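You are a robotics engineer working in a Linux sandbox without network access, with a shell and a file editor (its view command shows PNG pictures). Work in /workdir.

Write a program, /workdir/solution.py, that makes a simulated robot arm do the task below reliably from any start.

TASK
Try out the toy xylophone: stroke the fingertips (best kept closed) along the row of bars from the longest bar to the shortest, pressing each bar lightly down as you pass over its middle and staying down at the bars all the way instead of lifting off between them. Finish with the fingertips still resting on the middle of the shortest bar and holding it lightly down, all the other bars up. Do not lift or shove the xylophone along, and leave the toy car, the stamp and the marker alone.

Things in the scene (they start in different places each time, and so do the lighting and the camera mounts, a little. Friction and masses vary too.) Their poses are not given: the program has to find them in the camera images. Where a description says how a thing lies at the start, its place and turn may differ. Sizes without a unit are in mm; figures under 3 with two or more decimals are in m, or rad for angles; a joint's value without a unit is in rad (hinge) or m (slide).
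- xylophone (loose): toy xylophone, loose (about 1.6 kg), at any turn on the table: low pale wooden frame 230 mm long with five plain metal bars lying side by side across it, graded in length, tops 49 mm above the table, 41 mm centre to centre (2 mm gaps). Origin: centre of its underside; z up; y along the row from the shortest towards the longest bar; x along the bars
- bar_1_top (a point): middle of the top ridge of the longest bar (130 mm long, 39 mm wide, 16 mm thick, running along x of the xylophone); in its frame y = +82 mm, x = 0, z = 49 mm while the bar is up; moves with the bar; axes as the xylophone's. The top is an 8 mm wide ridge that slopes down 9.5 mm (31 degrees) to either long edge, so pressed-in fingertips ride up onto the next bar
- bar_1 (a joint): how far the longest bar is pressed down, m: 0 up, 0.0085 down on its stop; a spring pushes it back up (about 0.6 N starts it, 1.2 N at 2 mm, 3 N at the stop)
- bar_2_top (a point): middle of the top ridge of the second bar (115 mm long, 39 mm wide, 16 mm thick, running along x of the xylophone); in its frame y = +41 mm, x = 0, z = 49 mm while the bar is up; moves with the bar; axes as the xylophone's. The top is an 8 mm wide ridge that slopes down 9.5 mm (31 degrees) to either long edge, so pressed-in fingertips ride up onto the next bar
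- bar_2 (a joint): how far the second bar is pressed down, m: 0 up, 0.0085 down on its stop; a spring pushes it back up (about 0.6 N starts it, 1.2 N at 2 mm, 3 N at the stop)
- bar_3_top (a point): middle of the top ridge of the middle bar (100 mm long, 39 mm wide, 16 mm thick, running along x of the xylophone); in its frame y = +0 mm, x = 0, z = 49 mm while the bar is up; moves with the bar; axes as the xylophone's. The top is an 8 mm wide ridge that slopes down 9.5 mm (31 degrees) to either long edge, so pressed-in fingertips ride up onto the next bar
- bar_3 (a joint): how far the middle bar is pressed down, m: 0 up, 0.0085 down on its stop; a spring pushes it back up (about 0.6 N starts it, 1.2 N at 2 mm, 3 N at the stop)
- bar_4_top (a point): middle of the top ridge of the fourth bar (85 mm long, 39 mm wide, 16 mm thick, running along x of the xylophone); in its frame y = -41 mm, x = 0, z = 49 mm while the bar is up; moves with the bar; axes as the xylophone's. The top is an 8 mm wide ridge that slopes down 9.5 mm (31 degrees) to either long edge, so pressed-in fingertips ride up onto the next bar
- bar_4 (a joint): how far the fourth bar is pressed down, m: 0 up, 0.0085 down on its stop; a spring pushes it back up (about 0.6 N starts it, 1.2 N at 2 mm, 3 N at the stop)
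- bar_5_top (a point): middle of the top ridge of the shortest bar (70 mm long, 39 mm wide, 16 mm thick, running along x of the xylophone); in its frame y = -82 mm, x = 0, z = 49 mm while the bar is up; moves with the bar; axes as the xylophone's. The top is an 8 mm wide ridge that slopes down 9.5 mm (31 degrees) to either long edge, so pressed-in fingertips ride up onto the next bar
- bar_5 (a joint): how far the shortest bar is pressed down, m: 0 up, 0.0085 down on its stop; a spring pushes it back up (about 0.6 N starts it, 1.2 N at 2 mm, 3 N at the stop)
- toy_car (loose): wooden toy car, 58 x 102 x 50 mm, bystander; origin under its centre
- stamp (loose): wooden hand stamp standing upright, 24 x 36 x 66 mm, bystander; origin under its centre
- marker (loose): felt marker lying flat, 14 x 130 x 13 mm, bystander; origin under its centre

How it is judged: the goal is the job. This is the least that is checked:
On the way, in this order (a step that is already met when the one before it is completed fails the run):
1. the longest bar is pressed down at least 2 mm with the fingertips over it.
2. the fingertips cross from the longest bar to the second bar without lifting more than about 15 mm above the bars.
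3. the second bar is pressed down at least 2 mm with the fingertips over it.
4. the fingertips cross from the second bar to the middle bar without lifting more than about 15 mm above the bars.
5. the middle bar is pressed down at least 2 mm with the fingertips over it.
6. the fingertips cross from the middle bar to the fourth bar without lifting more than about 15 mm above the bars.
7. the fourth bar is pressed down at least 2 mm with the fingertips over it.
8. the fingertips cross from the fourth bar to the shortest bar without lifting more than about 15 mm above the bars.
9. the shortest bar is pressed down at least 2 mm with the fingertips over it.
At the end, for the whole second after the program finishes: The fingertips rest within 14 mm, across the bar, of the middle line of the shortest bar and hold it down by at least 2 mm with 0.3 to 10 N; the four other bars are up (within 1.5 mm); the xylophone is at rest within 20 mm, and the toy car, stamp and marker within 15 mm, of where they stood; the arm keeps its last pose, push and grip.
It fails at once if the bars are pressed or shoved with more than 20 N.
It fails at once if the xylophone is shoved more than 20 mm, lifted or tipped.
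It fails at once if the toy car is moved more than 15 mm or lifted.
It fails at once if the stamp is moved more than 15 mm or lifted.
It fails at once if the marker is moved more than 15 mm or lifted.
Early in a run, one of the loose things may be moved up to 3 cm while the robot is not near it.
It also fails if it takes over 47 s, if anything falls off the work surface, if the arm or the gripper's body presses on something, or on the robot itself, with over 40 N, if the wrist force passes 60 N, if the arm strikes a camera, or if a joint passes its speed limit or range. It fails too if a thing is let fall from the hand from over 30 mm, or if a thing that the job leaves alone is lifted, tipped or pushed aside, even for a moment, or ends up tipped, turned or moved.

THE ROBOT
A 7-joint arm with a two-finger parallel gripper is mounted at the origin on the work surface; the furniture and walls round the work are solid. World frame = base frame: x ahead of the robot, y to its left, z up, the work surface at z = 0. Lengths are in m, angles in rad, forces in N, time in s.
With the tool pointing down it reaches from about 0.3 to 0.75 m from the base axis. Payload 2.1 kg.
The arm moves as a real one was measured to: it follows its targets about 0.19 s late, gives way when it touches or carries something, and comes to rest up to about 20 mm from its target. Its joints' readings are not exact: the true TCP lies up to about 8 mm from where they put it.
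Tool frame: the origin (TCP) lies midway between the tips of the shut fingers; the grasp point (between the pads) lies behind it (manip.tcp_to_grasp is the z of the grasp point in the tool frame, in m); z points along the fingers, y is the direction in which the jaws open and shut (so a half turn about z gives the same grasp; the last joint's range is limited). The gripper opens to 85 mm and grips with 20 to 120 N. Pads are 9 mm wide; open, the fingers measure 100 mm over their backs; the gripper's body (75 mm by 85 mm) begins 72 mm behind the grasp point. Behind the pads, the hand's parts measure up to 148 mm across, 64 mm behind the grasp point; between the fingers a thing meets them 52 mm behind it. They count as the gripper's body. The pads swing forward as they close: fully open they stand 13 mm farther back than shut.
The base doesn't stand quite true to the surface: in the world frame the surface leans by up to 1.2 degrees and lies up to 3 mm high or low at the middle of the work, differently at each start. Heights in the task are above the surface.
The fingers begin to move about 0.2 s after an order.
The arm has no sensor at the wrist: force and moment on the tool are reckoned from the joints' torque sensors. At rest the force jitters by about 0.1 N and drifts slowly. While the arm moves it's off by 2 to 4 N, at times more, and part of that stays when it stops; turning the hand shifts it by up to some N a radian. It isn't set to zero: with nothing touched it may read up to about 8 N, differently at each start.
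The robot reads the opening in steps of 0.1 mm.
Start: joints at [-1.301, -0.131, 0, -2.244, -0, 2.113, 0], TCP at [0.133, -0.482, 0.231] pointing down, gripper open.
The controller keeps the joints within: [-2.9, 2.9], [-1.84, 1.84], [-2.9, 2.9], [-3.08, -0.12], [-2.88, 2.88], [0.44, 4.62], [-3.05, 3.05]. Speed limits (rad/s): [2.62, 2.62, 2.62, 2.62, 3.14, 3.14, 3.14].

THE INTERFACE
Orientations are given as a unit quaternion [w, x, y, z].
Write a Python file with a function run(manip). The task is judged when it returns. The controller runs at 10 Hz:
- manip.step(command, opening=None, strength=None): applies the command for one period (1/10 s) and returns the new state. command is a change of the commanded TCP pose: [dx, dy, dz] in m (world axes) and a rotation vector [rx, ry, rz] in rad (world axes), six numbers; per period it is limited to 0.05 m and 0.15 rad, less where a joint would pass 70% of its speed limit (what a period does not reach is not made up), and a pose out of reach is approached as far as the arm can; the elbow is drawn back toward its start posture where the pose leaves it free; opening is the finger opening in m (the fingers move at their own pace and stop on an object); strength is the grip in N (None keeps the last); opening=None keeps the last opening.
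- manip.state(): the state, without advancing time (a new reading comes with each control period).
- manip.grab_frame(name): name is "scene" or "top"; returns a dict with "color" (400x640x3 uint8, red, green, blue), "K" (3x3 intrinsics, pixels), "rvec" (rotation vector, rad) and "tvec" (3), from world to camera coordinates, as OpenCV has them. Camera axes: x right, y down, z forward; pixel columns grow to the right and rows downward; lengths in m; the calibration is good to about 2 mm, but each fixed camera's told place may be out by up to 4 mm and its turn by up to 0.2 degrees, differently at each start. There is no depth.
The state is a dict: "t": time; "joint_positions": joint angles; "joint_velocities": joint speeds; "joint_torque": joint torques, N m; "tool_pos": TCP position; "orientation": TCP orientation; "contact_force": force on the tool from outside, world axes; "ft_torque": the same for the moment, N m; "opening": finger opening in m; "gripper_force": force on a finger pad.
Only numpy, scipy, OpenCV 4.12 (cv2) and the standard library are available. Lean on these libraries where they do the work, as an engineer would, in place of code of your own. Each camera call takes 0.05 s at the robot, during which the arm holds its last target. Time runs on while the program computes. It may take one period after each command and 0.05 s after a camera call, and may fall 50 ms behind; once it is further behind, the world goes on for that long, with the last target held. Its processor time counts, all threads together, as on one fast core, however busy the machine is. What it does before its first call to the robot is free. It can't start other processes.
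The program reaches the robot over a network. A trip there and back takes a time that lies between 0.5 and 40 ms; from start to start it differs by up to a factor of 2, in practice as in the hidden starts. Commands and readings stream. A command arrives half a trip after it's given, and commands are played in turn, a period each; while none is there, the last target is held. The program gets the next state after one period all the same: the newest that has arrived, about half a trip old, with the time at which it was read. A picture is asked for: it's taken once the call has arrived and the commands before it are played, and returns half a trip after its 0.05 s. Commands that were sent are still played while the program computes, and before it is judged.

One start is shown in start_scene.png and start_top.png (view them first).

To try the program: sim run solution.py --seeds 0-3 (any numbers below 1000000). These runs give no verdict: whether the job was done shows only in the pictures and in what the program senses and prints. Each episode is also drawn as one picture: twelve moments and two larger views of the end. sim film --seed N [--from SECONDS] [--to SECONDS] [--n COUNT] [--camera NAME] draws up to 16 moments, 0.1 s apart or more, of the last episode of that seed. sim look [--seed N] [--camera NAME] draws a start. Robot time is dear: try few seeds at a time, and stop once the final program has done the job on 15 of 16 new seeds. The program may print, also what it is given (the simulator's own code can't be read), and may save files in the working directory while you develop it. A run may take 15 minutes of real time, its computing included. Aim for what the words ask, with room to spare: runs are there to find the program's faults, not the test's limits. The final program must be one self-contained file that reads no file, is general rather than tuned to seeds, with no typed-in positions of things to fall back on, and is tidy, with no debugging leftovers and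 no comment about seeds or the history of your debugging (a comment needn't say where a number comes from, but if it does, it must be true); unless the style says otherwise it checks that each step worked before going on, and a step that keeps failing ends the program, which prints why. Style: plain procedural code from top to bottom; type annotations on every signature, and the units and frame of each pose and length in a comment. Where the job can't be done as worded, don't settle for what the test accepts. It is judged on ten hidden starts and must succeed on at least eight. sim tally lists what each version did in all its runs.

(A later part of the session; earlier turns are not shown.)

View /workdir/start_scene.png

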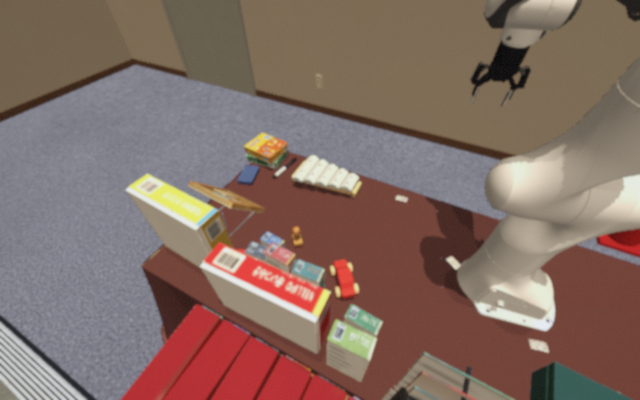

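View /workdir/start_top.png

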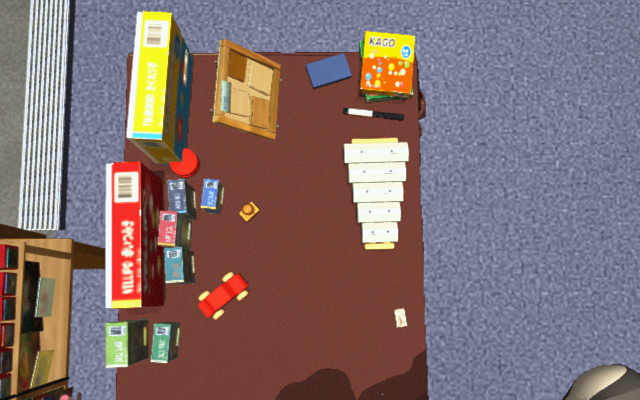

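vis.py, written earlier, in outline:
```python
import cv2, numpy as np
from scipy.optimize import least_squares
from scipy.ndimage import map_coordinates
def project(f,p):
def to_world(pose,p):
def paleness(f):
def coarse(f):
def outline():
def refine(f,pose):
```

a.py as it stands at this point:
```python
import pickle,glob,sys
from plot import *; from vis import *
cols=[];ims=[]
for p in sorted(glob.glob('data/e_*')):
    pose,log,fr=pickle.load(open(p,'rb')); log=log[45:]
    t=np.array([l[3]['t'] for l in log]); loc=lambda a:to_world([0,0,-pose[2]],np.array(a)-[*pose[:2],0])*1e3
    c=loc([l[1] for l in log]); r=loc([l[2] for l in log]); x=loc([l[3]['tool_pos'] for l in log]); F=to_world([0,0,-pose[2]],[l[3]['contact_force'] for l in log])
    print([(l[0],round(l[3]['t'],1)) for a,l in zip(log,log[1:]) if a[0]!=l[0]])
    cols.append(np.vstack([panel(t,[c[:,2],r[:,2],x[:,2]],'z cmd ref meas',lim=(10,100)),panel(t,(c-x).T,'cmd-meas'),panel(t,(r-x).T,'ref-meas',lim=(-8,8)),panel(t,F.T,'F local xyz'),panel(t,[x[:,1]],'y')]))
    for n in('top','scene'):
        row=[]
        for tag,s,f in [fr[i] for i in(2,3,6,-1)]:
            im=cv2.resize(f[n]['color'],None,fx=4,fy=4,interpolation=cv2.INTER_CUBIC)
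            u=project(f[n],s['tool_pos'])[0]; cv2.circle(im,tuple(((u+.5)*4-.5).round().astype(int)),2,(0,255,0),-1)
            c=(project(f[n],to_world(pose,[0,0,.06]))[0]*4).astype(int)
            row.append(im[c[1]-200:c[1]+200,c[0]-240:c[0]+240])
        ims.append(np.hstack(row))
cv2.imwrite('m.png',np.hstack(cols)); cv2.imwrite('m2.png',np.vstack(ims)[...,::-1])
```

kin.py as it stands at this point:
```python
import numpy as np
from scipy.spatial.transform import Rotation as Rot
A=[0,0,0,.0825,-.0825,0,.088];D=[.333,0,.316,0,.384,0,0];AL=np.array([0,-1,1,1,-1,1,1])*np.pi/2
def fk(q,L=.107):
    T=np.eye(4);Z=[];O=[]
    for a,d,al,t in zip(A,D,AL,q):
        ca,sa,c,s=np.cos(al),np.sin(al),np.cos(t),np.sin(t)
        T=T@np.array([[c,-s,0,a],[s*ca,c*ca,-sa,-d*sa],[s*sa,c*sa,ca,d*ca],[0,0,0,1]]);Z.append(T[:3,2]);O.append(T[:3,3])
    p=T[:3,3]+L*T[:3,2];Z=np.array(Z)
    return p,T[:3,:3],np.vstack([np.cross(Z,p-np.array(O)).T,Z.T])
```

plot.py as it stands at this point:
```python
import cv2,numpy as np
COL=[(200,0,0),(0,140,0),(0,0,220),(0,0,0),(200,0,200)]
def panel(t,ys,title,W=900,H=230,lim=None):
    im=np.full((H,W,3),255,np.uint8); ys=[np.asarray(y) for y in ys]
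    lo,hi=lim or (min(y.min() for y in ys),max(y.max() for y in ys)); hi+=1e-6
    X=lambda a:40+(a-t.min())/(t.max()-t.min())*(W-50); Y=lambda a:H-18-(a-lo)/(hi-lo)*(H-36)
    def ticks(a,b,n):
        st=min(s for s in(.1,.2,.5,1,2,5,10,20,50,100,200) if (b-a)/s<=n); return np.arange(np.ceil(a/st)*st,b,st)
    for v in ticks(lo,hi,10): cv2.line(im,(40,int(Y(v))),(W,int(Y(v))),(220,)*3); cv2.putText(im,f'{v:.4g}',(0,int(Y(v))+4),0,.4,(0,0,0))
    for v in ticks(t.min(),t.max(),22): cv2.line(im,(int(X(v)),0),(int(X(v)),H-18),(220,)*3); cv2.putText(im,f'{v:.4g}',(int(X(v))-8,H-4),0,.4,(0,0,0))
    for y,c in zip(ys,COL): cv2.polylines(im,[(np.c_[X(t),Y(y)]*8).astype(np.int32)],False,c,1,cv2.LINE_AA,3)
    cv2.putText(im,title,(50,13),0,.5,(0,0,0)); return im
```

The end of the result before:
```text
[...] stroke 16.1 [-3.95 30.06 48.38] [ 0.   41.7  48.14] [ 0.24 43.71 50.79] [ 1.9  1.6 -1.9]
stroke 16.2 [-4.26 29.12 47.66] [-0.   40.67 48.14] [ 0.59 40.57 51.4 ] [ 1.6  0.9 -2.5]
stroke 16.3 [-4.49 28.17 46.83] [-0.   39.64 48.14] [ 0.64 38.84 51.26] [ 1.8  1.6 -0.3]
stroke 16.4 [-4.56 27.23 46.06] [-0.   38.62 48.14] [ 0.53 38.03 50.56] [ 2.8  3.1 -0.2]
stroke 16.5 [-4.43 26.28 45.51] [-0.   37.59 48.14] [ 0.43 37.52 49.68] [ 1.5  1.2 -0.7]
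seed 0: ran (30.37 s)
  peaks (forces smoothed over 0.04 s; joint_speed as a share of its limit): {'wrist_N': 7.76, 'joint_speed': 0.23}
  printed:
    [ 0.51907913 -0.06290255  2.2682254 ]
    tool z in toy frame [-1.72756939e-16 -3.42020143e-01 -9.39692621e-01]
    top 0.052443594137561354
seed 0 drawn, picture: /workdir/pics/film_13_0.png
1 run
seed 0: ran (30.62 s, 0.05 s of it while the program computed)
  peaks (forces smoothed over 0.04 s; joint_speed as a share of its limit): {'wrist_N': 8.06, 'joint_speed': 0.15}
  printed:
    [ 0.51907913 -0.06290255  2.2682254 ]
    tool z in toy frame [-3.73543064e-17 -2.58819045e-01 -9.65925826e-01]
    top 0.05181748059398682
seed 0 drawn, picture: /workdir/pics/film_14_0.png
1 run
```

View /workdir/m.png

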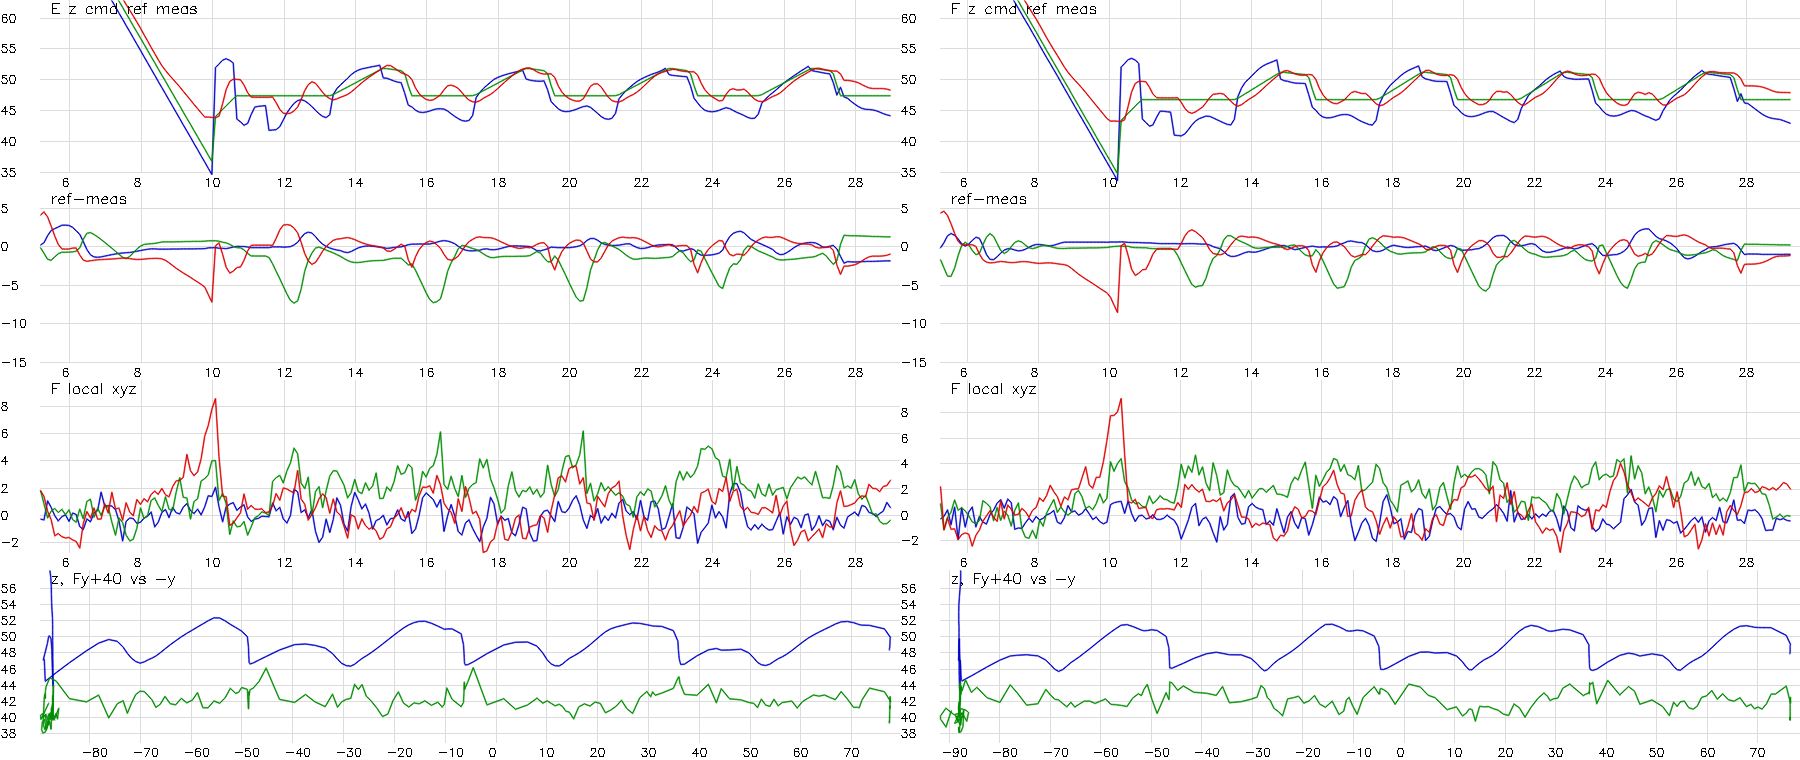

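```bash
cd /workdir; cat > watch.py <<'E'
import pickle,time,numpy as np,cv2
def run(m):
    f0={n:m.grab_frame(n) for n in('top','scene')};prev=cv2.GaussianBlur(f0['top']['color'],(0,0),1.5).astype(int)
    while m.state()['t']<11:
        for i in range(4): m.step(np.zeros(6))
        a=cv2.GaussianBlur(m.grab_frame('top')['color'],(0,0),1.5).astype(int)
        d=(abs(a-prev).max(2)>35)[:330]; prev=a
        if d.sum()>10: print(round(m.state()['t'],1),d.sum(),np.argwhere(d).mean(0).round())
    pickle.dump((f0,m.state()),open(f'data/p_{time.time_ns()}.pkl','wb'))
E
sim run watch.py --seeds 4-11 | grep -v -e peaks -e drawn; python3 - <<'E'
import glob,pickle
from vis import *
for p in sorted(glob.glob('data/p_*')):
    f,s=pickle.load(open(p,'rb'));v,q=coarse(f['top']);r=refine(f['top'],q);print(round(v,2),r[0].round(3),round(r[1]*1e3,2),r[2].round(2))
E
```

```text
seed 4: ran (12.5 s)
seed 5: ran (12.58 s)
seed 6: ran (12.6 s)
seed 7: ran (12.37 s)
seed 8: ran (12.63 s)
seed 9: ran (12.52 s)
seed 10: ran (12.63 s)
seed 11: ran (12.54 s)
8 run
0.93 [ 0.539 -0.052 -0.038] 0.42 1.0
0.94 [ 0.501 -0.055  0.662] 0.3 1.0
0.93 [ 0.596 -0.093  3.03 ] -0.04 1.0
0.95 [ 0.519 -0.063  2.268] 0.6 1.0
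0.95 [ 0.475 -0.088  3.913] 0.43 1.0
0.87 [ 0.569 -0.171  1.588] -0.04 1.0
0.96 [ 0.549 -0.051  4.706] 0.36 1.0
0.95 [ 0.527 -0.086  5.722] 0.55 1.0
0.96 [ 0.506 -0.056  1.39 ] 0.22 1.0
0.95 [0.518 0.024 3.664] 0.24 1.0
0.9 [ 0.478 -0.161  1.676] 0.48 1.0
0.95 [ 0.509 -0.041  2.443] 0.38 1.0
```

```bash
cd /workdir; cat > solution.py <<'E'
"""Stroke the shut fingertips along a toy xylophone, longest bar to shortest.

The top camera finds the toy and two touches on the longest bar find its ridge
exactly. The tips then follow the outline of the bars with a light touch and
press each bar down at its middle. The hand leans back a little, so that the
ends of the fingers ride over the ridges like a ski.

Units: m, rad, N, s. The toy frame has its origin under the toy's centre, x along
the bars, y towards the longest bar and z up. A toy pose is (x, y, yaw) of that
frame in the world frame.
"""
from dataclasses import dataclass
from typing import Any

import cv2
import numpy as np
from scipy.ndimage import map_coordinates
from scipy.optimize import least_squares
from scipy.spatial.transform import Rotation

# The xylophone: m, toy frame, longest bar first.
BAR_Y = np.array([0.082, 0.041, 0.0, -0.041, -0.082])
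BAR_LENGTH = np.array([0.130, 0.115, 0.100, 0.085, 0.070])
BAR_WIDTH = 0.039
PITCH = 0.041
RIDGE_WIDTH = 0.008
RIDGE_Z = 0.049
EDGE_Z = 0.0395
TRAVEL = 0.0085
SPRING_PRELOAD = 0.6  # N
SPRING_RATE = 290.0  # N/m
TIP_FRICTION_ANGLE = 0.6  # rad

# The stroke: m, toy frame; each y is that of the TCP from a bar's middle line.
LEAN = np.radians(15.0)  # rad from upright, wrist trailing
TIP_WIDTH = 0.015  # over both shut fingers, along the stroke
PROBE_Y = (0.009, -0.009)
PRESS_Y = -0.003
CLIMB_DEPTH = 0.001  # how far a bar is down while the tips climb it
HOLD_DEPTH = 0.006  # how far a bar is down when the tips leave it or rest on it
HOVER_Z = 0.072
TRANSIT_Z = 0.20
STAND_OFF = 0.33  # arc by which the hand keeps out of the top camera's way
STROKE_STEP = 0.0013  # per period
PRESS_STEP = 0.0009  # per period
JAM_LAG = 0.008  # the tips count as caught this far behind their path
FORCE_LIMIT = 12.0  # N, change from the reading in the air

# The arm: modified DH rows (a in m, d in m, alpha in rad) and a model of its give.
PERIOD = 0.1  # s
DH = ((0.0, 0.333, 0.0), (0.0, 0.0, -np.pi / 2), (0.0, 0.316, np.pi / 2),
      (0.0825, 0.0, np.pi / 2), (-0.0825, 0.384, -np.pi / 2),
      (0.0, 0.0, np.pi / 2), (0.088, 0.0, np.pi / 2))
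FLANGE_Z = 0.107  # m, along the last joint's axis
TCP_Z = 0.2984  # m, along the last joint's axis
JOINT_STIFFNESS = np.diag([40.0, 30.0, 50.0, 25.0, 35.0, 25.0, 10.0])  # N m/rad
FLANGE_STIFFNESS = np.diag([400.0] * 3 + [15.0] * 3)  # N/m, N m/rad
JOINT_FRICTION = np.array([1.0, 1.1, 1.0, 1.0, 0.9, 0.65, 0.4])  # N m
GRIP = 60.0  # N

# Share of the position error corrected per period, along the toy's x, y and z.
NO_GAIN = np.zeros(3)
FREE_GAIN = np.array([0.2, 0.2, 0.2])
STROKE_GAIN = np.array([0.15, 0.03, 0.15])
PRESS_GAIN = np.array([0.1, 0.03, 0.0])
NO_LOAD = np.zeros(3)


class StepFailed(Exception):
    """A step of the job did not work; the message says why."""


@dataclass
class Arm:
    """What is kept from one control period to the next."""
    manip: Any
    state: dict
    toy: np.ndarray  # toy pose
    sent_pos: np.ndarray  # commanded TCP position: m, world frame
    sent_rot: Rotation  # commanded TCP orientation, world frame
    rot: Rotation  # wanted TCP orientation, world frame
    path: list  # last three wanted TCP positions, newest last: m, world frame
    trim: np.ndarray  # steady correction of the command: m and rad, world axes
    air_force: np.ndarray  # force read with nothing touched: N, world axes


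# ---------------------------------------------------------------- geometry

def toy_axes(toy: np.ndarray) -> np.ndarray:
    """Rotation matrix from the toy frame to the world frame."""
    return Rotation.from_euler("z", toy[2]).as_matrix()


def to_world(toy: np.ndarray, points: np.ndarray) -> np.ndarray:
    """Points (m) from the toy frame to the world frame."""
    return points @ toy_axes(toy).T + [toy[0], toy[1], 0.0]


def to_toy(toy: np.ndarray, points: np.ndarray) -> np.ndarray:
    """Points (m) from the world frame to the toy frame."""
    return (points - [toy[0], toy[1], 0.0]) @ toy_axes(toy)


def bar_top(y: np.ndarray) -> np.ndarray:
    """Height (m) of a bar's top relative to its ridge, y (m) from its middle line."""
    slope = (RIDGE_Z - EDGE_Z) / ((BAR_WIDTH - RIDGE_WIDTH) / 2)
    return -slope * np.maximum(np.abs(y) - RIDGE_WIDTH / 2, 0.0)


def touch_height(y: float) -> float:
    """TCP height (m) above a ridge at which the leaning tips touch its bar.

    y is the TCP's distance (m, toy frame) from the bar's middle line.
    """
    across = np.linspace(-TIP_WIDTH / 2, TIP_WIDTH / 2, 61)
    return float(np.max(bar_top(y + across * np.cos(LEAN)) + across * np.sin(LEAN)))


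def bar_load(y: float, depth: float, sliding: bool) -> np.ndarray:
    """Force (N, toy axes) of a bar on tips that hold it down by depth (m) at y (m)."""
    if depth <= 0.0:
        return NO_LOAD
    up = SPRING_PRELOAD + SPRING_RATE * min(depth, TRAVEL)
    climb = np.arctan2(touch_height(y - 0.001) - touch_height(y + 0.001), 0.002)
    return np.array([0.0, up * np.tan(climb + TIP_FRICTION_ANGLE) * sliding, up])


# ------------------------------------------------------------------ seeing

def project(frame: dict, points: np.ndarray) -> np.ndarray:
    """Pixels (column, row) of points (m, world frame)."""
    rays = (points @ cv2.Rodrigues(frame["rvec"])[0].T + frame["tvec"]) @ frame["K"].T
    return (rays[..., :2] / rays[..., 2:]).astype(np.float32)


def paleness(frame: dict) -> np.ndarray:
    """Image that is bright only where all three colours are, as on the bars."""
    return cv2.GaussianBlur(frame["color"].min(axis=2).astype(np.float32), (0, 0), 0.7)


def bars_outline() -> tuple[np.ndarray, np.ndarray]:
    """Points (m) round the row of bars and their outward normals, toy frame."""
    rows = []
    for side, bar in ((1, 0), (-1, -1)):
        for x in np.linspace(-0.44, 0.44, 14) * BAR_LENGTH[bar]:
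            rows.append([x, BAR_Y[bar] + side * BAR_WIDTH / 2, EDGE_Z, 0, side, 0])
        for y, length in zip(BAR_Y, BAR_LENGTH):
            for dy in np.linspace(-0.013, 0.013, 5):
                rows.append([side * length / 2, y + dy, RIDGE_Z + bar_top(dy), side, 0, 0])
    return np.array(rows)[:, :3], np.array(rows)[:, 3:]


def match_toy(frame: dict) -> np.ndarray:
    """Rough toy pose: the best match of a pale trapezoid in a plan view."""
    cell, half = 0.004, 34  # m; cells from the template's centre to its side
    xs, ys = np.arange(0.15, 0.9, cell), np.arange(-0.5, 0.5, cell)  # m, world frame
    ground = np.stack(np.meshgrid(xs, ys, [EDGE_Z], indexing="ij"), axis=-1)[:, :, 0]
    plan = cv2.remap(paleness(frame), project(frame, ground), None, cv2.INTER_LINEAR,
                     borderMode=cv2.BORDER_REPLICATE)
    span = np.arange(-half, half + 1) * cell
    patch = np.stack(np.meshgrid(span, span, [0.0], indexing="ij"), axis=-1)[:, :, 0]
    taper = np.polyfit(BAR_Y, BAR_LENGTH / 2, 1)
    matches = []
    for yaw in np.radians(np.arange(0, 360, 6)):
        x, y, _ = np.moveaxis(to_toy(np.array([0.0, 0.0, yaw]), patch), -1, 0)
        shape = (np.abs(y) < BAR_Y[0] + BAR_WIDTH / 2) & (np.abs(x) < np.polyval(taper, y))
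        scores = cv2.matchTemplate(plan, shape.astype(np.float32), cv2.TM_CCOEFF_NORMED)
        _, score, _, (col, row) = cv2.minMaxLoc(scores)
        matches.append((score, xs[row + half], ys[col + half], yaw))
    return np.array(max(matches)[1:])


def outline_misfit(toy: np.ndarray, edges: np.ndarray, points: np.ndarray,
                   normals: np.ndarray) -> np.ndarray:
    """Distances (m) of seen edges (world frame) from the outline (toy frame)."""
    return np.sum((to_toy(toy, edges) - points) * normals, axis=1)


def find_toy(manip: Any) -> np.ndarray:
    """Toy pose from the top camera, fitted to the edges of the bars."""
    points, normals = bars_outline()
    for _ in range(3):
        frame = manip.grab_frame("top")
        image, toy = paleness(frame), match_toy(frame)
        for reach in (0.010, 0.005):  # m, either side of the outline
            offsets = np.linspace(-reach, reach, 41)[None, :, None]
            lines = to_world(toy, points[:, None] + offsets * normals[:, None])
            pixels = np.moveaxis(project(frame, lines), -1, 0)[::-1]
            profiles = map_coordinates(image, pixels, mode="nearest")
            edges = lines[np.arange(len(lines)), np.gradient(profiles, axis=1).argmin(axis=1)]
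            fit = least_squares(outline_misfit, toy, loss="cauchy", f_scale=0.001,
                                args=(edges, points, normals))
            toy = fit.x
        if np.mean(np.abs(fit.fun) < 0.002) > 0.7:
            return toy
    raise StepFailed("the top camera shows nothing that fits the xylophone")


def table_likeness(frame: dict, table: np.ndarray) -> np.ndarray:
    """Image of the tint, in light or shade: 0 for grey, 1 for the table's colour."""
    colors = cv2.GaussianBlur(frame["color"].astype(np.float32), (0, 0), 1.0)
    tint = (colors - colors.mean(axis=2, keepdims=True)) / (colors.sum(axis=2, keepdims=True) + 30)
    table_tint = (table - table.mean()) / (table.sum() + 30)
    return tint @ table_tint / (table_tint @ table_tint)


def toy_has_moved(manip: Any, toy: np.ndarray, before: dict) -> bool:
    """Whether a camera shows table where its frame in `before` showed bars."""
    for name, old in before.items():
        hull = cv2.convexHull(project(old, to_world(toy, bars_outline()[0])))
        inside = cv2.fillConvexPoly(np.zeros(old["color"].shape[:2], np.uint8),
                                    hull.round().astype(np.int32), 1)
        around = cv2.dilate(inside, np.ones((25, 25), np.uint8)) > inside
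        table = np.median(old["color"][around], axis=0)
        pale = paleness(old) > 0.8 * np.median(paleness(old)[inside > 0])
        bars = cv2.erode(inside & pale, np.ones((3, 3), np.uint8)) > 0
        if np.sum(table_likeness(manip.grab_frame(name), table)[bars] > 0.7) > 12:
            return True
    return False


# ------------------------------------------------------------------ moving

def jacobians(joints: np.ndarray) -> tuple[np.ndarray, np.ndarray]:
    """Jacobians (world axes) of the flange and of the TCP at joint angles (rad)."""
    origin, turn, origins, axes = np.zeros(3), np.eye(3), [], []
    for (a, d, alpha), angle in zip(DH, joints):
        origin = origin + a * turn[:, 0]
        turn = turn @ Rotation.from_euler("XZ", [alpha, angle]).as_matrix()
        origin = origin + d * turn[:, 2]
        origins.append(origin)
        axes.append(turn[:, 2])
    flange, tcp = (np.hstack([np.cross(axes, origin + z * axes[-1] - origins), axes]).T
                   for z in (FLANGE_Z, TCP_Z))
    return flange, tcp


def tip(arm: Arm) -> np.ndarray:
    """TCP position as read: m, toy frame."""
    return to_toy(arm.toy, arm.state["tool_pos"])


def lag(arm: Arm) -> np.ndarray:
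    """Where the TCP is due by now, less where it is: m, toy axes."""
    return to_toy(arm.toy, arm.path[0]) - tip(arm)


def follow(arm: Arm, point: np.ndarray, gain: np.ndarray, load: np.ndarray = NO_LOAD) -> None:
    """Spend one period leading the TCP to point (m, toy frame).

    The command is set beyond the point by as much as the arm gives under its
    joints' friction and under the expected load (N, toy axes).
    """
    axes, target = toy_axes(arm.toy), to_world(arm.toy, point)
    turn_error = arm.rot * Rotation.from_quat(np.roll(arm.state["orientation"], -1)).inv()
    correction = np.r_[axes @ (gain * lag(arm)), 0.5 * gain.max() * turn_error.as_rotvec()]
    arm.trim += correction

    flange, tcp = jacobians(arm.state["joint_positions"])
    twist = np.r_[target - arm.path[-1], 0.0, 0.0, 0.0] / PERIOD + 3.0 * correction
    friction = JOINT_FRICTION * np.tanh(np.linalg.pinv(tcp) @ twist / 0.005)
    stiffness = flange.T @ FLANGE_STIFFNESS @ flange + JOINT_STIFFNESS
    lead = arm.trim + tcp @ np.linalg.solve(stiffness, friction - tcp[:3].T @ axes @ load)

    pos, rot = target + lead[:3], Rotation.from_rotvec(lead[3:]) * arm.rot
    command = np.r_[pos - arm.sent_pos, (rot * arm.sent_rot.inv()).as_rotvec()]
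    arm.state = arm.manip.step(command, opening=0.0, strength=GRIP)
    arm.sent_pos, arm.sent_rot, arm.path = pos, rot, arm.path[1:] + [target]


def check_force(arm: Arm) -> None:
    """Stop if the hand meets far more force than a bar gives."""
    force = np.linalg.norm(arm.state["contact_force"] - arm.air_force)
    if force > FORCE_LIMIT:
        raise StepFailed(f"the hand met an unexpected {force:.0f} N")


def move(arm: Arm, goal: np.ndarray, seconds: float, gain: np.ndarray = NO_GAIN,
         rot: Rotation | None = None) -> None:
    """Move smoothly to goal (m, toy frame) and, if given, to rot (world frame)."""
    start, start_rot = to_toy(arm.toy, arm.path[-1]), arm.rot
    turn = np.zeros(3) if rot is None else (rot * start_rot.inv()).as_rotvec()
    for phase in np.linspace(0.0, np.pi, round(seconds / PERIOD) + 1)[1:]:
        share = (1.0 - np.cos(phase)) / 2
        arm.rot = Rotation.from_rotvec(share * turn) * start_rot
        follow(arm, start + share * (goal - start), gain)


def stroke_orientation(arm: Arm) -> Rotation:
    """Leaning hand (world frame) with its jaws along the row, last joint near zero."""
    tool_x = arm.rot.apply([1.0, 0.0, 0.0])
    swing = np.arctan2(arm.toy[1], arm.toy[0]) - np.arctan2(arm.path[-1][1], arm.path[-1][0])
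    neutral = np.arctan2(tool_x[1], tool_x[0]) + swing + arm.state["joint_positions"][6]
    yaw = arm.toy[2] + np.pi * np.round((neutral - arm.toy[2]) / np.pi)
    lean = Rotation.from_rotvec(-LEAN * toy_axes(arm.toy)[:, 0])
    return lean * Rotation.from_euler("xz", [np.pi, yaw])


# ----------------------------------------------------------------- the job

def approach(arm: Arm) -> None:
    """Take a last look from beside the toy, then hover over the longest bar."""
    hover = np.array([0.0, BAR_Y[0] + PROBE_Y[0], HOVER_Z])  # m, toy frame
    above = np.array([hover[0], hover[1], 0.14])  # m, toy frame
    for attempt in range(2):
        swing = Rotation.from_euler("z", -STAND_OFF / np.hypot(*arm.toy[:2]))
        beside = swing.apply([arm.toy[0], arm.toy[1], TRANSIT_Z])  # m, world frame
        if attempt:
            move(arm, above, 0.6)
        move(arm, to_toy(arm.toy, beside), 1.6 if attempt else 2.2, rot=stroke_orientation(arm))
        views = {name: arm.manip.grab_frame(name) for name in ("top", "scene")}
        arm.toy = find_toy(arm.manip)
        move(arm, above, 1.8, rot=stroke_orientation(arm))
        move(arm, hover, 0.9)
        move(arm, hover, 1.0, FREE_GAIN)
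        if not toy_has_moved(arm.manip, arm.toy, views):
            break
    else:
        raise StepFailed("the xylophone keeps moving")
    if arm.state["opening"] > 0.002:
        raise StepFailed("the fingers did not shut")
    if np.linalg.norm(lag(arm)) > 0.006:
        raise StepFailed("the hand did not reach its place over the longest bar")
    arm.air_force = arm.state["contact_force"]


def press(arm: Arm, reach: float, load: np.ndarray = NO_LOAD) -> np.ndarray:
    """Lower the tips by up to reach (m) until a bar's stop halts them.

    load (N, toy axes) is what they bear at the start. Returns where they
    halted: m, toy frame.
    """
    point = to_toy(arm.toy, arm.path[-1])
    heights = [tip(arm)[2]]
    for count in range(round(reach / PRESS_STEP)):
        point[2] -= PRESS_STEP
        follow(arm, point, PRESS_GAIN, load)
        check_force(arm)
        heights.append(tip(arm)[2])
        halted = count >= 5 and heights[-3] - heights[-1] < 0.4 * PRESS_STEP
        if halted and heights[0] - heights[-1] > 0.003 and lag(arm)[2] < -0.002:
            point[2] = heights[-1]
            arm.path = [to_world(arm.toy, point)] * 3
            return tip(arm)
    raise StepFailed("the fingertips did not feel a bar go down to its stop")


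def ridge_misfit(ridge: np.ndarray, touches: list) -> np.ndarray:
    """Height errors (m) of stops felt (m, toy frame) for a ridge at (y, z)."""
    return np.array([ridge[1] + touch_height(y - ridge[0]) - TRAVEL - z for _, y, z in touches])


def feel_first_ridge(arm: Arm) -> np.ndarray:
    """Touch the longest bar either side of its ridge, then rest on its middle.

    Returns the ridge's (y, z) as the arm reads them: m, toy frame.
    """
    touches = [press(arm, 0.06)]
    clear = touches[0][2] + TRAVEL + 0.007  # m, toy frame
    move(arm, np.array([0.0, BAR_Y[0] + PROBE_Y[0], clear]), 0.7)
    move(arm, np.array([0.0, BAR_Y[0] + PROBE_Y[1], clear]), 1.2, FREE_GAIN)
    touches.append(press(arm, 0.04))
    fit = least_squares(ridge_misfit, [BAR_Y[0], RIDGE_Z], args=(touches,), diff_step=0.01)
    ridge = fit.x
    if np.abs(fit.fun).max() > 0.001 or abs(ridge[0] - BAR_Y[0]) > 0.018:
        raise StepFailed("the longest bar does not feel as the camera showed it")
    start = np.array([0.0, ridge[0] + PRESS_Y, ridge[1] + touch_height(PRESS_Y)])
    move(arm, np.array([0.0, BAR_Y[0] + PROBE_Y[1], start[2] + 0.001]), 0.7)
    move(arm, start, 1.0, FREE_GAIN)
    return ridge


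def press_bar(arm: Arm, ridge: np.ndarray, number: int, load: np.ndarray) -> np.ndarray:
    """Press down the bar whose ridge is expected at (y, z) (m, toy frame).

    load (N, toy axes) is what the tips bear at the start. Returns the ridge
    with its height as felt.
    """
    _, y, z = press(arm, 0.025, load)
    felt = z + TRAVEL - touch_height(y - ridge[0])
    if abs(y - ridge[0]) > 0.010 or abs(felt - ridge[1]) > 0.004:
        raise StepFailed(f"bar {number} did not go down at its middle as expected")
    return np.array([ridge[0], felt])


def glide(arm: Arm, ridge: np.ndarray) -> np.ndarray:
    """Slide from the pressed bar with its ridge at (y, z) (m, toy frame) onto the next.

    The tips keep level while the bar rises under them, then climb the next one.
    Returns the load (N, toy axes) they then bear.
    """
    level = touch_height(PRESS_Y) - HOLD_DEPTH  # m above the ridges
    y, end, lift = PRESS_Y, PRESS_Y - PITCH, 0.0  # m; y from the pressed bar's middle line
    while y > end or lag(arm)[1] < -JAM_LAG / 2:
        if y == end or lag(arm)[1] < -JAM_LAG:
            lift += 0.0003
        else:
            y = max(y - STROKE_STEP, end)
        if lift > 0.006:
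            raise StepFailed("the fingertips are caught on a bar")
        z = max(level, touch_height(y + PITCH) - CLIMB_DEPTH) + lift
        load = sum(bar_load(at, touch_height(at) - z, True) for at in (y, y + PITCH))
        follow(arm, np.array([0.0, ridge[0] + y, ridge[1] + z]), STROKE_GAIN, load)
        check_force(arm)
    return load


def hold(arm: Arm, ridge: np.ndarray) -> None:
    """Ease off the stop and rest on the bar with its ridge at (y, z) (m, toy frame)."""
    x, y, _ = tip(arm)
    top = ridge[1] + touch_height(y - ridge[0])  # m, toy frame
    arm.path = [arm.state["tool_pos"]] * 3
    for depth in np.r_[np.linspace(TRAVEL, HOLD_DEPTH, 5), [HOLD_DEPTH] * 10]:
        follow(arm, np.array([x, y, top - depth]), PRESS_GAIN, bar_load(0.0, depth, False))
    _, y, z = tip(arm)
    depth = ridge[1] + touch_height(y - ridge[0]) - z
    if abs(y - ridge[0]) > 0.010 or depth < 0.0035:
        raise StepFailed("the fingertips did not stay down on the shortest bar")
    print(f"Done: the shortest bar is held {depth * 1000:.1f} mm down.")


def run(manip: Any) -> None:
    """Do the job, or print why it was given up."""
    try:
        toy = find_toy(manip)
        state = manip.state()
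        pos, rot = state["tool_pos"], Rotation.from_quat(np.roll(state["orientation"], -1))
        arm = Arm(manip, state, toy, pos, rot, rot, [pos] * 3, np.zeros(6), state["contact_force"])
        approach(arm)
        ridge = press_bar(arm, feel_first_ridge(arm), 1, NO_LOAD)
        for number in range(2, len(BAR_Y) + 1):
            load = glide(arm, ridge)
            ridge = press_bar(arm, ridge - [PITCH, 0.0], number, load)
        hold(arm, ridge)
    except StepFailed as reason:
        print(f"Stopped: {reason}.")
E
cat > mock.py <<'E'
"""My own rough stand-in for the robot, from the identification runs."""
import numpy as np, importlib, sys, pickle
from kin import *
import solution as S
L=.2984
Kq=np.diag([40,30,50,25,35,25,10.]);Bq=np.diag([4,6,5,5,3,2,1.]);Kx=np.diag([400,400,400,15,15,15.]);Bx=np.diag([37,37,37,2,2,2.])
Q0=np.array([-1.301,-.131,0,-2.244,0,2.113,0])
YS=np.linspace(-.03,.03,601);HS=np.array([S.touch_height(y) for y in YS]);DS=-np.gradient(HS,YS)
class M:
    def __init__(s,toy,off,tilt,mu,fs=1):
        s.toy,s.off,s.tilt,s.mu=toy,np.array(off),tilt,mu;s.q=Q0.copy();s.v=np.zeros(7);s.qd=Q0.copy();s.p,R,_=fk(Q0,L);s.R=Rot.from_matrix(R);s.t=0;s.F=np.zeros(3);s.br=np.zeros(2);s.log=[];s.hq=[Q0.copy()]*2
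        s.f=np.array([1.05,1.15,1,1,.9,.66,.41])*fs;s.b=np.array([.45,-.83,.66,.77,0,.11,0]);s.A=S.toy_axes(toy);s.lam=np.zeros(7);s.d=np.zeros(5)
    def state(s):
        p,R,_=fk(s.q,L);return dict(t=s.t,joint_positions=s.q.copy(),tool_pos=p,orientation=np.roll(Rot.from_matrix(R).as_quat(),1),contact_force=s.A@s.F+np.random.randn(3)*.7,opening=0)
    def grab_frame(s,n): s.t+=.05
    def step(s,c,opening=None,strength=None):
        assert np.linalg.norm(c[:3])<.05 and np.linalg.norm(c[3:])<.15,c
        s.p=s.p+c[:3];s.R=Rot.from_rotvec(c[3:])*s.R
        for i in range(4):
            p,R,J=fk(s.qd,L);Ji=np.linalg.pinv(J)
            s.qd=s.qd+Ji@np.r_[s.p-p,(s.R*Rot.from_matrix(R).inv()).as_rotvec()]+(i==0)*.03*(np.eye(7)-Ji@J)@(Q0-s.qd)
        s.hq=s.hq[-2:]+[s.qd.copy()]
        p0,R,J=fk(s.q,L);q0=s.q.copy();Jf=fk(s.q)[2];Jw=fk(s.q,0)[2];K=Jf.T@Kx@Jf+Kq;B=Jf.T@Bx@Jf+Bq
        Mm=Jf[:3].T@Jf[:3]*2+Jw[:3].T@Jw[:3]*2.5+np.diag([.5,.5,.4,.3,.1,.1,.1]);dt=.002;Mi=np.linalg.inv(Mm+dt*B)
        for i in range(50):
            u=(i/50-.45);qd=s.hq[1]+(s.hq[2]-s.hq[1])*u if u>0 else s.hq[1]+(s.hq[1]-s.hq[0])*u
            x=s.A.T@(p0+J[:3]@(s.q-q0)-[*s.toy[:2],0])-s.off;s.F=np.zeros(3);s.d=np.zeros(5)
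            if x[2]<.06 and abs(x[0])<.05:
                vv=s.A.T@J[:3]@s.v;lo=hi=0
                for k,y in enumerate(S.BAR_Y):
                    if abs(x[1]-y)>.027:continue
                    d=.049+s.tilt*y+np.interp(x[1]-y,YS,HS)-x[2]
                    if d>0:
                        f=min(d*1e4,.6+290*d)+max(0,d-.0085)*2e4;th=np.arctan(np.interp(x[1]-y,YS,DS));ph=np.arctan(s.mu);s.F[2]+=f;hi+=f*np.tan(th+ph);lo+=f*np.tan(th-ph);s.d[k]=d
                s.br=np.clip(s.br-vv[:2]*dt*1e4,[-s.mu*s.F[2]*.3,lo],[s.mu*s.F[2]*.3,hi]);s.F[:2]=s.br
            v=s.v+dt*Mi@(K@(qd-s.q)-B@s.v-s.b+J[:3].T@s.A@s.F+s.lam)
            for _ in range(2):
                for j in range(7):
                    n=min(s.f[j],max(-s.f[j],s.lam[j]-v[j]/(dt*Mi[j,j])));v+=dt*Mi[:,j]*(n-s.lam[j]);s.lam[j]=n
            s.v=v;s.q=s.q+v*dt
        s.t+=.1;s.log.append(np.r_[s.t,x,s.F,s.d,s.q]);return s.state()
def one(seed):
    r=np.random.default_rng(seed);toy=np.array([r.uniform(.47,.6),r.uniform(-.17,.03),r.uniform(0,6.28)])
    m=M(toy,r.uniform(-1,1,3)*[.005,.011,.008],r.uniform(-.025,.025),r.uniform(.5,1.2),r.uniform(.85,1.15))
    S.find_toy=lambda _:toy;S.toy_has_moved=lambda *a:False
    import io,contextlib;o=io.StringIO()
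    with contextlib.redirect_stdout(o):S.run(m)
    g=np.array(m.log);i=np.argmax(g[:,8]>.002);j=np.where((g[:,7]>.008))[0];j=j[-1] if len(j) else 0
    print(seed,toy.round(2),(m.off*1e3).round(0),round(m.mu,2),'t%.1f Fy%.1f Fz%.1f yend%.1f d%.1f zmax%.1f contact%.2f q4 %.2f q7 %.2f'%(m.t,abs(g[:,5]).max(),g[:,6].max(),g[-1,2]*1e3+82,g[-1,11]*1e3,(g[j:,3]-m.tilt*g[j:,2]).max()*1e3-49-1.94,(g[j:,6]>0).mean(),g[:,15].max(),abs(g[:,18]).max()),o.getvalue().strip(),flush=True)
    return g
if __name__=='__main__':
    from multiprocessing import Pool
    from plot import *
    G=Pool(4).map(one,range(int(sys.argv[1]),int(sys.argv[2])));c=[]
    for g in G[:4]:
        g=g[65:];c.append(np.vstack([panel(g[:,0],(g[:,7:12]*1e3).T,'depths',H=170),panel(g[:,0],g[:,4:7].T,'F',H=170),panel(g[:,0],[g[:,2]*1e3],'y',H=170),panel(-g[:,2]*1e3,[g[:,3]*1e3],'z(-y)',lim=(36,60),H=200)]))
    cv2.imwrite('m.png',np.vstack([np.hstack(c[:2]),np.hstack(c[2:])]))
E
export OMP_NUM_THREADS=1; time python3 mock.py 0 16
```

View /workdir/m.png

```text
3 [ 0.48 -0.12  5.03] [ 1. -9. -1.] 0.61 t40.1 Fy3.0 Fz5.5 yend-1.5 d6.1 zmax-1.5 contact0.96 q4 -1.79 q7 1.35 Done: the shortest bar is held 6.0 mm down.
0 [ 0.55 -0.12  0.26] [-5.  7.  7.] 1.01 t38.5 Fy5.5 Fz6.4 yend-2.3 d6.7 zmax-0.6 contact0.88 q4 -2.13 q7 0.81 Done: the shortest bar is held 6.6 mm down.
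4 [ 0.59 -0.07  6.13] [-4.  2. -2.] 0.62 t40.7 Fy2.2 Fz6.5 yend-3.0 d6.1 zmax-0.5 contact0.93 q4 -1.87 q7 0.67 Done: the shortest bar is held 6.0 mm down.
2 [ 0.5  -0.11  5.11] [-4.  2.  4.] 0.54 t38.4 Fy2.3 Fz6.7 yend-2.1 d6.2 zmax-2.0 contact0.95 q4 -1.71 q7 1.31 Done: the shortest bar is held 6.1 mm down.
5 [ 0.57 -0.01  3.24] [ -2. -10.  -2.] 0.53 t38.7 Fy2.8 Fz5.5 yend-2.2 d5.9 zmax-1.6 contact0.94 q4 -1.82 q7 0.75 Done: the shortest bar is held 5.8 mm down.
6 [ 0.54 -0.1   2.32] [-1. 11.  2.] 0.73 t38.8 Fy4.0 Fz5.8 yend-2.6 d7.2 zmax-0.7 contact0.91 q4 -2.12 q7 0.52 Done: the shortest bar is held 7.2 mm down.
8 [0.51 0.03 2.  ] [ 3.  8. -2.] 0.76 t38.3 Fy5.3 Fz8.1 yend-3.0 d5.5 zmax-1.4 contact0.92 q4 -2.24 q7 1.16 Done: the shortest bar is held 5.3 mm down.
9 [ 0.58 -0.11  3.79] [3. 5. 7.] 1.14 t38.5 Fy5.0 Fz5.7 yend-2.8 d6.2 zmax-0.2 contact0.95 q4 -1.35 q7 1.31 Done: the shortest bar is held 6.1 mm down.
11 [ 0.49 -0.07  3.78] [-5. -8.  7.] 0.59 t38.8 Fy3.1 Fz7.4 yend-1.7 d6.9 zmax-2.3 contact0.96 q4 -1.90 q7 1.43 Done: the shortest bar is held 6.7 mm down.
10 [ 0.59 -0.13  5.2 ] [-4.  0. -6.] 1.09 t40.5 Fy4.4 Fz5.5 yend-4.0 d6.0 zmax-0.9 contact0.95 q4 -1.24 q7 1.16 Done: the shortest bar is held 5.9 mm down.
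13 [0.58 0.   5.09] [-2. -9.  7.] 0.5 t40.0 Fy2.7 Fz5.4 yend-1.5 d6.4 zmax-1.2 contact0.94 q4 -1.26 q7 1.42 Done: the shortest bar is held 6.3 mm down.
15 [ 0.56 -0.01  2.16] [-5.  2. -6.] 0.74 t39.1 Fy3.9 Fz6.4 yend-2.8 d6.5 zmax-0.9 contact0.91 q4 -2.16 q7 0.92 Done: the shortest bar is held 6.3 mm down.
multiprocessing.pool.RemoteTraceback: 
"""
Traceback (most recent call last):
  File "/workdir/mock.py", line 47, in one
    with contextlib.redirect_stdout(o):S.run(m)
                                       ~~~~~^^^
  File "/workdir/solution.py", line 429, in run
    approach(arm)
    ~~~~~~~~^^^^^
  File "/workdir/solution.py", line 310, in approach
    move(arm, to_toy(arm.toy, beside), 1.6 if attempt else 2.2, rot=stroke_orientation(arm))
    ~~~~^^^^^^^^^^^^^^^^^^^^^^^^^^^^^^^^^^^^^^^^^^^^^^^^^^^^^^^^^^^^^^^^^^^^^^^^^^^^^^^^^^^^
  File "/workdir/solution.py", line 286, in move
    follow(arm, start + share * (goal - start), gain)
    ~~~~~~^^^^^^^^^^^^^^^^^^^^^^^^^^^^^^^^^^^^^^^^^^^
  File "/workdir/solution.py", line 267, in follow
    arm.state = arm.manip.step(command, opening=0.0, strength=GRIP)
                ~~~~~~~~~~~~~~^^^^^^^^^^^^^^^^^^^^^^^^^^^^^^^^^^^^^
  File "/workdir/mock.py", line 17, in step
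    assert np.linalg.norm(c[:3])<.05 and np.linalg.norm(c[3:])<.15,c
           ^^^^^^^^^^^^^^^^^^^^^^^^^^^^^^^^^^^^^^^^^^^^^^^^^^^^^^^
AssertionError: [ 0.02176082  0.01344648 -0.00211754 -0.02414726  0.00600381  0.15242396]
"""

The above exception was the direct cause of the following exception:

Traceback (most recent call last):
  File "/workdir/mock.py", line 54, in <module>
    G=Pool(4).map(one,range(int(sys.argv[1]),int(sys.argv[2])));c=[]
AssertionError: [ 0.02176082  0.01344648 -0.00211754 -0.02414726  0.00600381  0.15242396]

real	0m10.248s
user	0m31.839s
sys	0m0.159s
```

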